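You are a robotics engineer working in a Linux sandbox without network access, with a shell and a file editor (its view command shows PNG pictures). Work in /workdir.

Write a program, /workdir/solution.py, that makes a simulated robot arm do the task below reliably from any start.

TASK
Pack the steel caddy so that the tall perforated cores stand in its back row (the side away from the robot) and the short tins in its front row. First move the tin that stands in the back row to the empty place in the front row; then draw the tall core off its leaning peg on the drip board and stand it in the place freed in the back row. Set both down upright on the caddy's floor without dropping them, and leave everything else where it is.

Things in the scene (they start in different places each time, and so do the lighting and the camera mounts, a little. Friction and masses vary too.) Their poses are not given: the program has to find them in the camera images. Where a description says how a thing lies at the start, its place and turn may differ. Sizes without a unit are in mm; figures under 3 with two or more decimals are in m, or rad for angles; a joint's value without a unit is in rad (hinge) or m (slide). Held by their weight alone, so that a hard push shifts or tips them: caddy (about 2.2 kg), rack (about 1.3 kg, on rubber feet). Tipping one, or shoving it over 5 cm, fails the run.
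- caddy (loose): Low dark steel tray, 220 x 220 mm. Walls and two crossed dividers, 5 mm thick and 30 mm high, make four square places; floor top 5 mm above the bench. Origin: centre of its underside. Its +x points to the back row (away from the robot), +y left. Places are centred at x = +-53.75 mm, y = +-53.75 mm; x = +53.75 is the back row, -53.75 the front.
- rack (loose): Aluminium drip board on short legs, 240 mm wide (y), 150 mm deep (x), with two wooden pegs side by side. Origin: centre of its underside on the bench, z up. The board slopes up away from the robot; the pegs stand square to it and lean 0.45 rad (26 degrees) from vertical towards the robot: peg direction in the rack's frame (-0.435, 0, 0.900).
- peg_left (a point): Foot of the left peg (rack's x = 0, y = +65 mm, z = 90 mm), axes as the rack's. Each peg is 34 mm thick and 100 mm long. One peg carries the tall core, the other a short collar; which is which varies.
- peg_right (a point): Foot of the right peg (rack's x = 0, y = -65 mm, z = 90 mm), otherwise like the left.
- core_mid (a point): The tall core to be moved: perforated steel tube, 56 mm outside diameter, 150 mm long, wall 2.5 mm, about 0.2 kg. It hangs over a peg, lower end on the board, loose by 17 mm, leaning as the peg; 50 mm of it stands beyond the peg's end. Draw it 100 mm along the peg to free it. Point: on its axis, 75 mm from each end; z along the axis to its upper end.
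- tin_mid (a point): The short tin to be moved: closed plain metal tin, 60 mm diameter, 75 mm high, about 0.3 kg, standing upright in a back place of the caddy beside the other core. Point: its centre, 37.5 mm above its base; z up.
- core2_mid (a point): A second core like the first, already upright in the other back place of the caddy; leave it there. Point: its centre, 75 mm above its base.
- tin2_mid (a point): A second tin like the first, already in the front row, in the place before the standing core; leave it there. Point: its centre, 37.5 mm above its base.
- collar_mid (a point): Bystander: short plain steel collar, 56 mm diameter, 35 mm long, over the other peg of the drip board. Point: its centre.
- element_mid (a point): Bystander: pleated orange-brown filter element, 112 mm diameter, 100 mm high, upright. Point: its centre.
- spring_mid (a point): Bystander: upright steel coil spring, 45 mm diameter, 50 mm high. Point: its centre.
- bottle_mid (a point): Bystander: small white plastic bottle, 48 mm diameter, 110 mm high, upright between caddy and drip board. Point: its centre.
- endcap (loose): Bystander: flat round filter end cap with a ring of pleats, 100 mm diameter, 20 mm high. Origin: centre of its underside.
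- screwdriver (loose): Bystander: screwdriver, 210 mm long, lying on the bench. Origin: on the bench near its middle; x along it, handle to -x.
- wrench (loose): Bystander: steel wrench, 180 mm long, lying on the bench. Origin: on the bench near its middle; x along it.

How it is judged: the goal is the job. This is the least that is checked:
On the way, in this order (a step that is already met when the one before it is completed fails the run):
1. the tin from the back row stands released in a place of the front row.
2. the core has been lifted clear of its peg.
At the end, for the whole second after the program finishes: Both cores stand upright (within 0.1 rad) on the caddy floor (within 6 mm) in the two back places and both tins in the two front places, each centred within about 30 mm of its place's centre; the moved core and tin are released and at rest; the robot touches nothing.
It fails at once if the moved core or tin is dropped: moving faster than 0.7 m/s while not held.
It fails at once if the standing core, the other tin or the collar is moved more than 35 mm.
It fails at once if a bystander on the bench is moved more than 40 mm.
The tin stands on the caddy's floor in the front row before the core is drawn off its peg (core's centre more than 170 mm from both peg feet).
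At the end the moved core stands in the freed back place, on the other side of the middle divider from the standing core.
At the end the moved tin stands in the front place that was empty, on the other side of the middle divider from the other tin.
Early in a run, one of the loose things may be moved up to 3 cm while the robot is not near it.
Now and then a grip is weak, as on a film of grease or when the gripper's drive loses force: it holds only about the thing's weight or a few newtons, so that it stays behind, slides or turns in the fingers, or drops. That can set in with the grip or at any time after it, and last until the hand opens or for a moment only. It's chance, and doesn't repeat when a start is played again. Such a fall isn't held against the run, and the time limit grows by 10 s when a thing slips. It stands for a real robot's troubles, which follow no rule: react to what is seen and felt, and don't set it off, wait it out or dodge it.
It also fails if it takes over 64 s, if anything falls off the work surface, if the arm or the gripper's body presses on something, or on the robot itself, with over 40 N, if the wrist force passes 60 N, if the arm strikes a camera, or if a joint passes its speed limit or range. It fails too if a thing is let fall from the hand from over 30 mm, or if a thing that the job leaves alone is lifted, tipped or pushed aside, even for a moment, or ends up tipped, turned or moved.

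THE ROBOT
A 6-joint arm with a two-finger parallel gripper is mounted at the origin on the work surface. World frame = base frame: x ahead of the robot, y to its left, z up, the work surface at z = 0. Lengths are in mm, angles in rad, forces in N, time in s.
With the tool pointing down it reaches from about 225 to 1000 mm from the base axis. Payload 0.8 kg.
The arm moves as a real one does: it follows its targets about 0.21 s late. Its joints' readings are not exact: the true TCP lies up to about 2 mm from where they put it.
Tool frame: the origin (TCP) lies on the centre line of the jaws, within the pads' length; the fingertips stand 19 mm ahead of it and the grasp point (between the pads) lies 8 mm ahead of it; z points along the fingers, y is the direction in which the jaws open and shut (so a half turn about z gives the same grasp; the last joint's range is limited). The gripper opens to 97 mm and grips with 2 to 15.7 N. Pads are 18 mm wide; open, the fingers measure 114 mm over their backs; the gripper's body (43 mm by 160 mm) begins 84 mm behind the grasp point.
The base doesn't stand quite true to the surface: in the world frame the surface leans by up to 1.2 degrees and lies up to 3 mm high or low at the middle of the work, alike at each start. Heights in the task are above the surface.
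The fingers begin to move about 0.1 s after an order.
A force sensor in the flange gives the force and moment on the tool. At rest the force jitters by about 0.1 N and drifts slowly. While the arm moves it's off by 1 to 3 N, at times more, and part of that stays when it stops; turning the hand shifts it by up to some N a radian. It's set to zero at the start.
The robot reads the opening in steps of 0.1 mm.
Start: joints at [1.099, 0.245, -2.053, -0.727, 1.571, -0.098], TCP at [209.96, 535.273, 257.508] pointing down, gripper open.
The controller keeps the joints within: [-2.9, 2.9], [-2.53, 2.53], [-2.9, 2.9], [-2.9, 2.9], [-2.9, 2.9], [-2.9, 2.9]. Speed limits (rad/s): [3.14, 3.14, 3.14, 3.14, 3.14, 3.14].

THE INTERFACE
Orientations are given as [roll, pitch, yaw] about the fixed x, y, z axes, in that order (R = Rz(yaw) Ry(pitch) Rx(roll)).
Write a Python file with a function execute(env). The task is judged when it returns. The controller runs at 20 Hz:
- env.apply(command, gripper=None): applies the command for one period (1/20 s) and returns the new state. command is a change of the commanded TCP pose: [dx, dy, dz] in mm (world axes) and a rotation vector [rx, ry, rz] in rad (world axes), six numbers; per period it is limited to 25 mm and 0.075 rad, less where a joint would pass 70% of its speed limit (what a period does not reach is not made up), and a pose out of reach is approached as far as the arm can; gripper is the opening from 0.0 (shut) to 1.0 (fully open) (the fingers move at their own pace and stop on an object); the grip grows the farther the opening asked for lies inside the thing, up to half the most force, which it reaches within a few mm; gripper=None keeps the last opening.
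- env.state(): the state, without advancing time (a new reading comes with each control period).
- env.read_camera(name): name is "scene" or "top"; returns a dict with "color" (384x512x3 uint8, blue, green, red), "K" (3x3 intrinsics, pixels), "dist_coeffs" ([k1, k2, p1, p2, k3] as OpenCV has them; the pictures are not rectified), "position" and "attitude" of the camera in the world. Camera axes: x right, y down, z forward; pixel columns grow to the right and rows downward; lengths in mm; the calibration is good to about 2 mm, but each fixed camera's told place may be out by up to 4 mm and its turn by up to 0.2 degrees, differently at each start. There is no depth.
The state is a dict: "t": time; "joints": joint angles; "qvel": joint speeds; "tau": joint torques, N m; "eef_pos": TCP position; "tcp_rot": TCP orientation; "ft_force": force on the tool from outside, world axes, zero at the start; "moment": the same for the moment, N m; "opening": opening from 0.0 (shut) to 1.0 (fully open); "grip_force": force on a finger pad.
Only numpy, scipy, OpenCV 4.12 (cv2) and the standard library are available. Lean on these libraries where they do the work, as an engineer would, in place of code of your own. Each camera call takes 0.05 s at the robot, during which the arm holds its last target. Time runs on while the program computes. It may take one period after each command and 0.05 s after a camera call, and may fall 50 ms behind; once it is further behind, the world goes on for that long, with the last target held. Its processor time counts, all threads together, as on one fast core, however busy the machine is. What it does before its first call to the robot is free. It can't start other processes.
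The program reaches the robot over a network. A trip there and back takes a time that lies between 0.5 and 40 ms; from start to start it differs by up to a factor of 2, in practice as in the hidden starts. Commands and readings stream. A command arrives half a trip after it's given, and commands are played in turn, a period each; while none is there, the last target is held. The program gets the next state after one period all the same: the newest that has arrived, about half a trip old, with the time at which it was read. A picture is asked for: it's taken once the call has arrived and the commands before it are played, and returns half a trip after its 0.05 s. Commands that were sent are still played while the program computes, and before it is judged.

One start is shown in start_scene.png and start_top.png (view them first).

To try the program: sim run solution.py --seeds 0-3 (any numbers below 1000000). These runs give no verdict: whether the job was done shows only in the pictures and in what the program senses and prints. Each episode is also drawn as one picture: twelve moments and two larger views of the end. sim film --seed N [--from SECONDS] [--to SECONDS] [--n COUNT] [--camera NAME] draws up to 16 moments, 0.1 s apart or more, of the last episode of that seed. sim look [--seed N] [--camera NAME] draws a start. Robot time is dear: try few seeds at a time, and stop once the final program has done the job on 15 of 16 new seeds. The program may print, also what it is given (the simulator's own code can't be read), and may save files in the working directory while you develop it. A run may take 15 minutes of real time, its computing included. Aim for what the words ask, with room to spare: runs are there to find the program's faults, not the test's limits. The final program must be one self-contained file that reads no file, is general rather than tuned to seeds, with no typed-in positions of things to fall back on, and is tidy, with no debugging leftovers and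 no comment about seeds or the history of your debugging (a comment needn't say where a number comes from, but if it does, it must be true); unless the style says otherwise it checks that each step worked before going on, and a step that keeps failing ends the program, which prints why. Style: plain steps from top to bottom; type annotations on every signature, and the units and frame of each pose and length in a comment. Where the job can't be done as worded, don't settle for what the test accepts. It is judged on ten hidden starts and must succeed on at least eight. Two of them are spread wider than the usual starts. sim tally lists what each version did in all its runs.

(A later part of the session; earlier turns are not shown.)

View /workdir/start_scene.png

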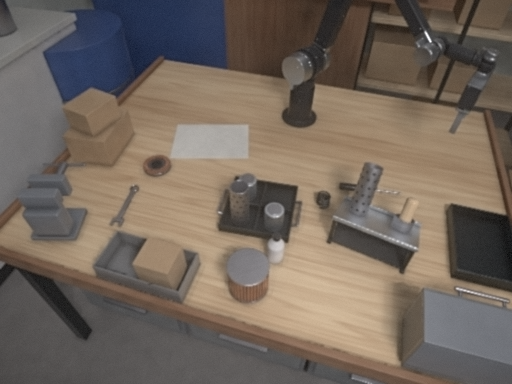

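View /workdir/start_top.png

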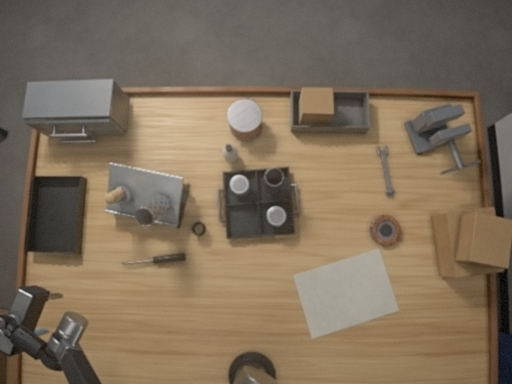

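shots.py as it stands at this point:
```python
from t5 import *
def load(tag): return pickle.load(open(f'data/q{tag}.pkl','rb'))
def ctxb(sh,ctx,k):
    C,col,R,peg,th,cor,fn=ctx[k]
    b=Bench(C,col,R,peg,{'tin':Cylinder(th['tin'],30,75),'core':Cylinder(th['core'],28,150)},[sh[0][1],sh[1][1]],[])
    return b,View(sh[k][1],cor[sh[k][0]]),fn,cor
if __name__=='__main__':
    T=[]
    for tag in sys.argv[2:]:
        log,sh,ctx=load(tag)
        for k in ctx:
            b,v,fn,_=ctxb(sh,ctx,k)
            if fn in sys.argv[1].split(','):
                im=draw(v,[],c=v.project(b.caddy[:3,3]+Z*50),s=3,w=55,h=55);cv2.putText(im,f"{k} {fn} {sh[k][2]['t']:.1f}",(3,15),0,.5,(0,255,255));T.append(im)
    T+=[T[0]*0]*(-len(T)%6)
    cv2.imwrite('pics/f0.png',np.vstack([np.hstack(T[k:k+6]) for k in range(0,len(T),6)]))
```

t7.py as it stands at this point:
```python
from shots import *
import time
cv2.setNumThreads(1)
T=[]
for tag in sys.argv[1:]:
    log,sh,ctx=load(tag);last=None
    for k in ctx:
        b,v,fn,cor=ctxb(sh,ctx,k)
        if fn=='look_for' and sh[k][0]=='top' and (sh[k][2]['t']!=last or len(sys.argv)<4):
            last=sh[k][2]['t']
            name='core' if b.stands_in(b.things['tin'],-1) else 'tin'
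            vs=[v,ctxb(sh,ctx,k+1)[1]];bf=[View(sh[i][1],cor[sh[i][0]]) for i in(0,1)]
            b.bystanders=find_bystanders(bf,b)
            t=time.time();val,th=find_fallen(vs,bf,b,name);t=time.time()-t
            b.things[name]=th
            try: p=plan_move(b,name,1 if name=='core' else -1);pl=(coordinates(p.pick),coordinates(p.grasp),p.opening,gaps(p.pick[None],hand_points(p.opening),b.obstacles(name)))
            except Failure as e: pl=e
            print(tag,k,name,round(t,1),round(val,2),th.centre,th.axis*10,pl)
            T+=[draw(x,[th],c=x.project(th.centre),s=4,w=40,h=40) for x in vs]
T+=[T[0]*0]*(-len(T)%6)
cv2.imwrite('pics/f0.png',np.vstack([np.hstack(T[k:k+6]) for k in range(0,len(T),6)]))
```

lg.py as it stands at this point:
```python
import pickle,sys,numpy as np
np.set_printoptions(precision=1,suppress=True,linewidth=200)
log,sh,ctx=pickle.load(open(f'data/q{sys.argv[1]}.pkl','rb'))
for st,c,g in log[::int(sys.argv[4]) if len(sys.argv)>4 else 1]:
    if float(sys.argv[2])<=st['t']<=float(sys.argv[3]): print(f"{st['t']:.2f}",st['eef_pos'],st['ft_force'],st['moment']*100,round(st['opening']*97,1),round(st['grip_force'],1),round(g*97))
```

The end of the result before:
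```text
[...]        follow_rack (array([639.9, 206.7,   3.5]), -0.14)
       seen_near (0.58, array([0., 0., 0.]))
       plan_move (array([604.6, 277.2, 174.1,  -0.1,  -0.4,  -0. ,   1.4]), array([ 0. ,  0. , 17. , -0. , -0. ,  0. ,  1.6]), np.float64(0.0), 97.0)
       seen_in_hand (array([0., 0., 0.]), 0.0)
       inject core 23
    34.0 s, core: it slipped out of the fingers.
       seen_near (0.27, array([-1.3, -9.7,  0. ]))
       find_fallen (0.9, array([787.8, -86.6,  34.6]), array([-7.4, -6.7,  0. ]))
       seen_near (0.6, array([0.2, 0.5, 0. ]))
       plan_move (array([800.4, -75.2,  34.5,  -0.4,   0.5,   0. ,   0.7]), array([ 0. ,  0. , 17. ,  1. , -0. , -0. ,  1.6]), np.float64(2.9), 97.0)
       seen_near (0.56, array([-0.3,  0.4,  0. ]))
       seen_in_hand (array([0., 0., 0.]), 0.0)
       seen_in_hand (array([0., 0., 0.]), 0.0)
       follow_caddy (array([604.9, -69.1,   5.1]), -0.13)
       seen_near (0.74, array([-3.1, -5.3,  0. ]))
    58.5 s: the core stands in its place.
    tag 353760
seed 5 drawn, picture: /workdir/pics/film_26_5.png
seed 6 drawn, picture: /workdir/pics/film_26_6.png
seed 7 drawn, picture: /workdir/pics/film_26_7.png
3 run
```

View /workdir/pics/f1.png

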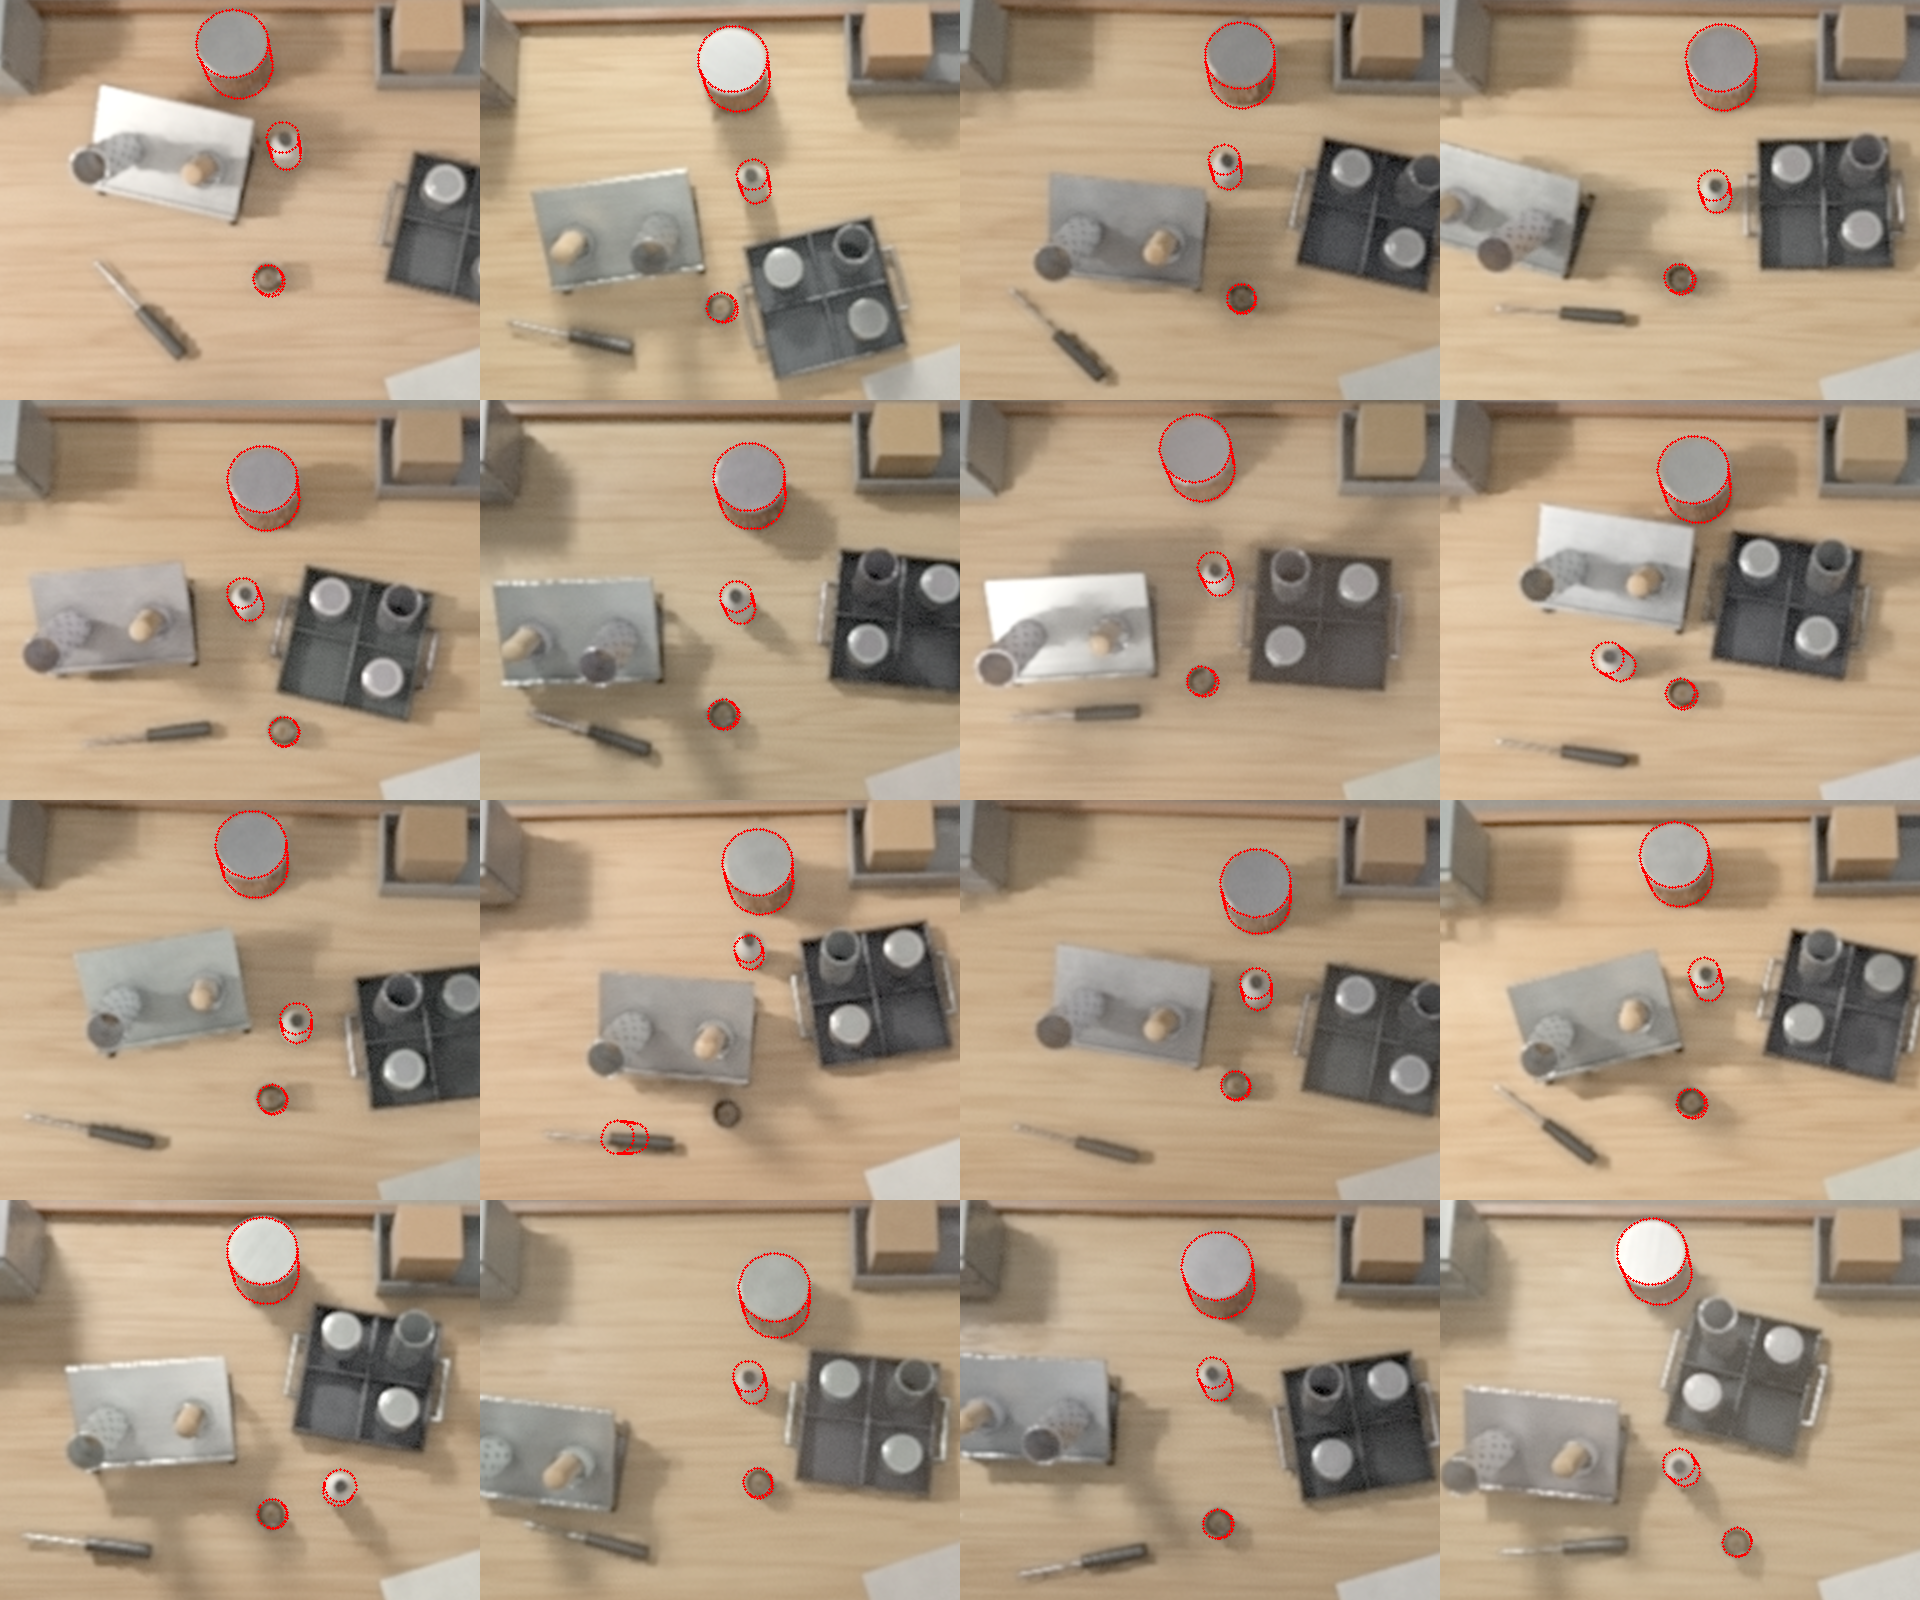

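```bash
cd /workdir; cat > t9.py <<'E'
from shots import *
T=[]
for tag in sys.argv[1:]:
    log,sh,ctx=load(tag)
    b,v0,_,cor=ctxb(sh,ctx,6); v=[ctxb(sh,ctx,k)[1] for k in(4,5)]
    S=moved(hand_model(97),hp(sh[4][2]));M=moved(rack_model(b.peg),b.rack)
    print(tag,'two',b.rack[:3,3],[round(score([x],M,S),2) for x in v])
    for x in v: print((100*scores([x],M,S,grid((X,14,2)))).round().astype(int))
    T+=[draw(x,M,S) for x in v]
    k=[k for k in ctx if ctx[k][-1]=='fetch' and sh[k][2]['eef_pos'][2]>200][0]
    b,x,_,_=ctxb(sh,ctx,k);S=moved(hand_model(97),hp(sh[k][2]));print((100*scores([x],M,S,grid((X,14,2)))).round().astype(int))
    follow_rack(b,[x],S);print(b.rack[:3,3])
    T+=[draw(x,M,S),draw(x,moved(rack_model(b.peg),b.rack),S)]
cv2.imwrite('pics/f1.png',np.vstack([np.hstack(T[k:k+4]) for k in range(0,len(T),4)]))
E
python3 t9.py 365477 393538 353760; python3 t7.py 365477 393538 353760; python3 lg.py 365477 53.5 57 2; python3 lg.py 393538 42.5 47 2
```

View /workdir/pics/f1.png

View /workdir/pics/f0.png

View /workdir/pics/film_26_6.png

```text
365477 two [548.8 316.3   2.1] [0.61, 0.57]
[39 42 48 52 54 53 59 61 57 49 45 40 33 28 24]
[52 51 53 56 56 56 56 57 56 52 48 42 34 33 31]
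[52 51 54 57 57 56 57 59 57 53 49 43 35 34 32]
[549.4 316.8   2.1]
393538 two [554.3 295.2   0.2] [0.77, 0.57]
[26 31 38 48 61 69 74 77 73 69 67 60 49 42 34]
[53 58 60 60 58 54 55 57 56 53 49 42 39 36 32]
[54 59 61 61 58 54 54 56 55 53 49 43 41 38 33]
[544.8 295.    0.2]
353760 two [648.1 205.1   3.5] [0.79, 0.56]
[26 32 39 49 63 73 78 79 78 74 66 59 52 41 33]
[41 49 55 58 57 52 53 56 53 50 43 39 37 36 33]
[40 49 55 58 58 53 54 55 53 49 43 38 38 36 33]
[639.9 206.7   3.5]
365477 9 tin 5.9 1.1 [ 495.8 -238.7   51.2] [-8.4  1.2  5.3] (array([ 485.3, -237.2,   57.8,   -0.1,   -0.6,    0. ,   -0.1]), array([ 0. ,  0. , 12.5, -0.4, -0. ,  0. ,  1.6]), 97.0, array([13.]))
365477 22 core 7.6 1.09 [450.    3.6  26.6] [-5.6 -8.3  0.2] (array([440.5, -10.5,  26.9,   0.7,  -0.5,   0. ,   1. ]), array([ 0. ,  0. , 17. , -0.7, -0. ,  0. ,  1.6]), 97.0, array([13.9]))
393538 9 tin 6.4 1.01 [ 530.7 -145.5   37.1] [-10.    0.1   0. ] (array([ 543.2, -145.7,   37.1,    0.1,    0.9,    0. ,    0.1]), array([ 0. ,  0. , 12.5,  0.7, -0. ,  0. ,  1.6]), 78, array([2.4]))
393538 22 core 6.4 0.92 [518.5 339.   44. ] [-2.4  9.7  0.3] (array([514.4, 355.4,  44.5,  -0.8,  -0.2,   0. ,   1.8]), array([ 0. ,  0. , 17. ,  0.7, -0. ,  0. ,  1.6]), 97.0, array([-0.3]))
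353760 9 tin 6.7 1.05 [547.8 -11.2  61.4] [-8.5  1.   5.2] (array([537.2,  -9.9,  67.8,  -0.1,  -0.6,   0. ,  -0. ]), array([ 0. ,  0. , 12.5, -0.4, -0. ,  0. ,  1.6]), 97.0, array([12.7]))
353760 22 core 7.6 0.9 [787.8 -86.6  34.6] [-7.4 -6.7  0. ] (array([800.4, -75.2,  34.5,  -0.4,   0.4,   0. ,  -2.4]), array([ 0. ,  0. , 17. , -1. , -0. ,  0. ,  1.6]), 97.0, array([0.5]))
53.50 [ 629.3 -328.8  221.7] [  3.1 -10.5  -4.6] [-82.7  -3.1 -52.9] 94.9 0.0 95
53.60 [ 628.2 -327.8  256. ] [ 2.9 -7.9 -2.7] [-80.2  -1.  -47.6] 94.9 0.0 95
53.70 [ 626.  -323.2  284.4] [ 4.1 -8.9 -4.4] [-78.2  -2.  -46.1] 94.9 0.0 95
53.80 [ 622.6 -310.7  301.8] [ 5.5 -9.8 -3.1] [-75.9  -1.5 -48.6] 94.9 0.0 95
53.90 [ 617.3 -292.5  309. ] [  4.  -10.5  -4.6] [-70.9  -3.3 -43.3] 94.9 0.0 95
54.00 [ 611.4 -272.1  312. ] [ 5.3 -9.2 -3.3] [-67.9  -4.8 -46.9] 94.9 0.0 95
54.10 [ 605.4 -250.9  313.4] [ 5.2 -8.3 -1.3] [-66.8  -6.4 -43. ] 94.9 0.0 95
54.20 [ 599.3 -229.5  314.2] [ 4.6 -6.5 -2.2] [-62.1  -8.  -39.1] 94.9 0.0 95
54.30 [ 593.2 -208.   314.7] [ 4.5 -8.6 -2. ] [-57.4  -6.  -31.6] 94.9 0.0 95
54.40 [ 587.2 -186.2  315.2] [ 5.4 -7.3 -1.4] [-51.2  -7.3 -28. ] 94.9 0.0 95
54.50 [ 581.2 -164.4  315.7] [ 5.4 -6.4 -0.7] [-50.4  -7.6 -26.5] 94.9 0.0 95
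54.60 [ 575.  -142.8  315.9] [ 4.4 -7.4 -2.5] [-49.7  -5.8 -19.5] 94.9 0.0 95
54.70 [ 568.8 -121.1  316.2] [ 1.7 -6.9  0.1] [-41.5  -4.8 -12.9] 94.9 0.0 95
54.80 [562.6 -99.5 316.4] [ 2.1 -5.3  0.4] [-44.9  -4.9 -14.2] 94.9 0.0 95
54.90 [556.4 -77.8 316.6] [ 3.4 -5.4 -0.6] [-44.3  -6.5  -9.2] 94.9 0.0 95
55.00 [550.2 -56.1 316.8] [ 3.9 -5.8  2.9] [-39.8  -0.4  -5.6] 94.9 0.0 95
55.10 [543.9 -34.4 316.9] [ 1.2 -3.9  1.5] [-41.   -2.5  -1.3] 94.9 0.0 95
55.20 [537.7 -12.6 317. ] [ 1.8 -2.5 -0.7] [-37.3   0.6  -2.6] 94.9 0.0 95
55.30 [531.5   9.1 317.1] [ 1.7 -4.3 -0. ] [-35.7   2.8   2.7] 94.9 0.0 95
55.40 [525.2  30.9 317.2] [ 0.8 -3.8 -0.4] [-28.8   8.2   3.8] 94.9 0.0 95
55.50 [519.   52.6 317.2] [ 1.4 -3.   1.5] [-28.2  11.9   6.1] 94.9 0.0 95
55.60 [512.7  74.4 317.2] [ 0.5 -3.5  1.9] [-25.7  11.8   6.5] 94.9 0.0 95
55.70 [506.4  96.1 317.2] [-0.8 -2.   1. ] [-24.6  19.1   5.2] 94.9 0.0 95
55.80 [500.1 117.9 317.2] [-0.5 -3.   0.6] [-25.2  20.7   5.5] 94.9 0.0 95
55.90 [493.7 139.6 318.1] [-0.3 -0.8  1.6] [-22.5  26.8   4.5] 94.9 0.0 95
56.00 [487.1 161.3 320.5] [-1.9 -1.4 -0.1] [-16.1  29.4   2.1] 94.9 0.0 95
56.10 [481.5 179.6 321.8] [-3.6 -0.6  0. ] [-6.4 41.7  9.7] 94.9 0.0 95
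42.57 [499.  406.3  64.2] [-1.7 -2.8 -4.5] [ 53.4  20.7 -17.9] 97.0 0.0 97
42.67 [502.2 393.   58.1] [-1.6 -3.8 -3.6] [ 52.5  19.9 -21.6] 97.0 0.0 97
42.77 [505.2 380.   52. ] [-1.3 -2.5 -1.7] [ 52.1  17.7 -18.5] 97.0 0.0 97
42.87 [507.3 369.4  47.3] [-2.3 -4.3 -3.4] [ 51.7  19.2 -21.1] 97.0 0.0 97
42.97 [508.8 364.3  45.9] [-2.4 -4.  -3.2] [ 50.5  18.8 -20.2] 97.0 0.0 97
43.07 [510.1 363.1  46.9] [-2.4 -3.5 -2.7] [ 50.8  18.  -18.7] 97.0 0.0 97
43.17 [510.6 362.9  47.9] [-2.  -3.4 -2.8] [ 51.7  20.4 -18.9] 97.0 0.0 31
43.27 [510.8 362.8  48.4] [-2.2 -3.5 -3.2] [ 52.3  20.3 -19.4] 91.0 0.0 31
43.37 [510.8 362.7  48.5] [-1.8 -3.6 -3.1] [ 53.2  18.9 -18.9] 77.3 0.0 31
43.47 [509.9 362.1  48. ] [-3.2 -3.2 -3.9] [ 45.9  54.  -52.5] 64.6 6.4 31
43.57 [509.9 362.1  48. ] [-4.2 -3.3 -3.9] [ 50.   57.7 -62.3] 64.4 6.5 74
43.67 [510.  362.1  48.1] [-2.8 -2.5 -6.3] [ 86.6  43.5 -29. ] 65.6 1.3 74
43.77 [510.8 362.1  48.5] [-1.8 -3.4 -3. ] [ 50.6  19.1 -16.9] 72.7 0.0 74
43.87 [510.8 362.   48.4] [-2.1 -3.4 -2.9] [ 52.1  19.5 -17.1] 73.8 0.0 74
43.97 [510.1 361.8  48.9] [-1.6 -5.  -3.4] [ 52.7  20.2 -20.5] 73.9 0.0 74
44.07 [508.9 369.6  52.9] [-0.9 -4.  -4.4] [ 55.   22.7 -17. ] 74.0 0.0 74
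44.17 [506.2 384.6  60. ] [-1.3 -4.8 -3.3] [ 56.9  21.9 -17.4] 74.0 0.1 74
44.27 [502.6 401.9  68.9] [ 0.1 -3.5 -6. ] [87.3 34.2 -9.4] 74.0 1.1 74
44.37 [498.6 416.2  76.6] [-1.9 -5.1 -9.8] [141.5  62.3 -19.5] 74.0 2.7 74
44.55 [494.7 430.6  84.8] [-2.3 -5.3 -9.5] [148.   69.9 -35.5] 74.0 3.7 74
44.65 [493.5 433.8  86.7] [ -1.3  -5.2 -10.6] [154.3  66.3 -27.5] 74.0 3.3 74
44.75 [491.7 434.   90.4] [ -1.4  -6.6 -13.4] [173.4  79.  -32.9] 74.0 3.2 74
44.85 [490.9 434.2 108.2] [ -0.4  -7.2 -12.7] [170.5  74.5 -34.6] 74.0 3.5 74
44.95 [491.6 435.5 139.9] [ -3.5  -5.  -11. ] [162.3  68.2 -31.9] 74.0 3.2 74
45.05 [493.3 437.8 181. ] [-2.4 -4.7 -4.6] [ 56.6  22.4 -20.2] 74.0 0.0 74
45.15 [494.1 440.2 224.9] [-0.6 -2.6 -1.9] [ 49.1  18.  -12.8] 74.0 0.0 74
45.25 [489.6 442.3 261.6] [-0.8 -5.2 -2.9] [ 48.9  19.5 -15.7] 74.0 0.0 74
45.35 [479.  446.4 289.5] [-2.8 -4.5 -3. ] [ 46.3  19.8 -18.1] 74.0 0.0 74
45.45 [462.8 454.  307.6] [-0.3 -2.2 -4. ] [ 46.1  18.  -12.5] 74.0 0.0 74
45.55 [440.1 461.3 314.9] [-1.7 -1.6 -1.3] [ 44.9  16.7 -13.2] 74.0 0.0 74
45.65 [415.3 469.6 318. ] [-0.8 -1.3 -2. ] [ 41.5  15.5 -11.4] 74.0 0.0 74
45.75 [389.8 478.5 319.5] [-1.6 -0.4 -1.3] [ 38.2  16.3 -10.8] 74.0 0.0 74
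45.85 [364.  487.5 320.5] [-1.1 -1.2 -2.8] [32.4 13.5 -6.6] 74.0 0.0 74
45.95 [338.1 496.7 321.1] [-0.8 -0.6 -1.9] [28.9 13.1 -4.9] 74.0 0.0 74
46.05 [312.2 505.9 321.6] [-1.6 -0.3 -2.3] [20.8  8.8 -4.6] 74.0 0.0 74
46.15 [286.3 515.1 321.9] [-0.6  1.  -0.4] [16.5  6.9 -2.2] 74.0 0.0 74
46.25 [261.9 523.9 320.4] [ 0.4 -0.4 -0.5] [10.3  8.  -1.4] 74.0 0.0 74
46.35 [241.6 531.  312.5] [-2.1 -0.   0.6] [ 5.4  4.9 -1.9] 74.0 0.0 74
46.45 [226.9 535.2 300.7] [-0.  -1.2  1.4] [-0.   3.6 -2.4] 74.0 0.0 74
46.55 [218.8 537.4 288.3] [-0.5 -0.1  0.3] [-0.1  3.2  0.3] 74.0 0.0 74
```

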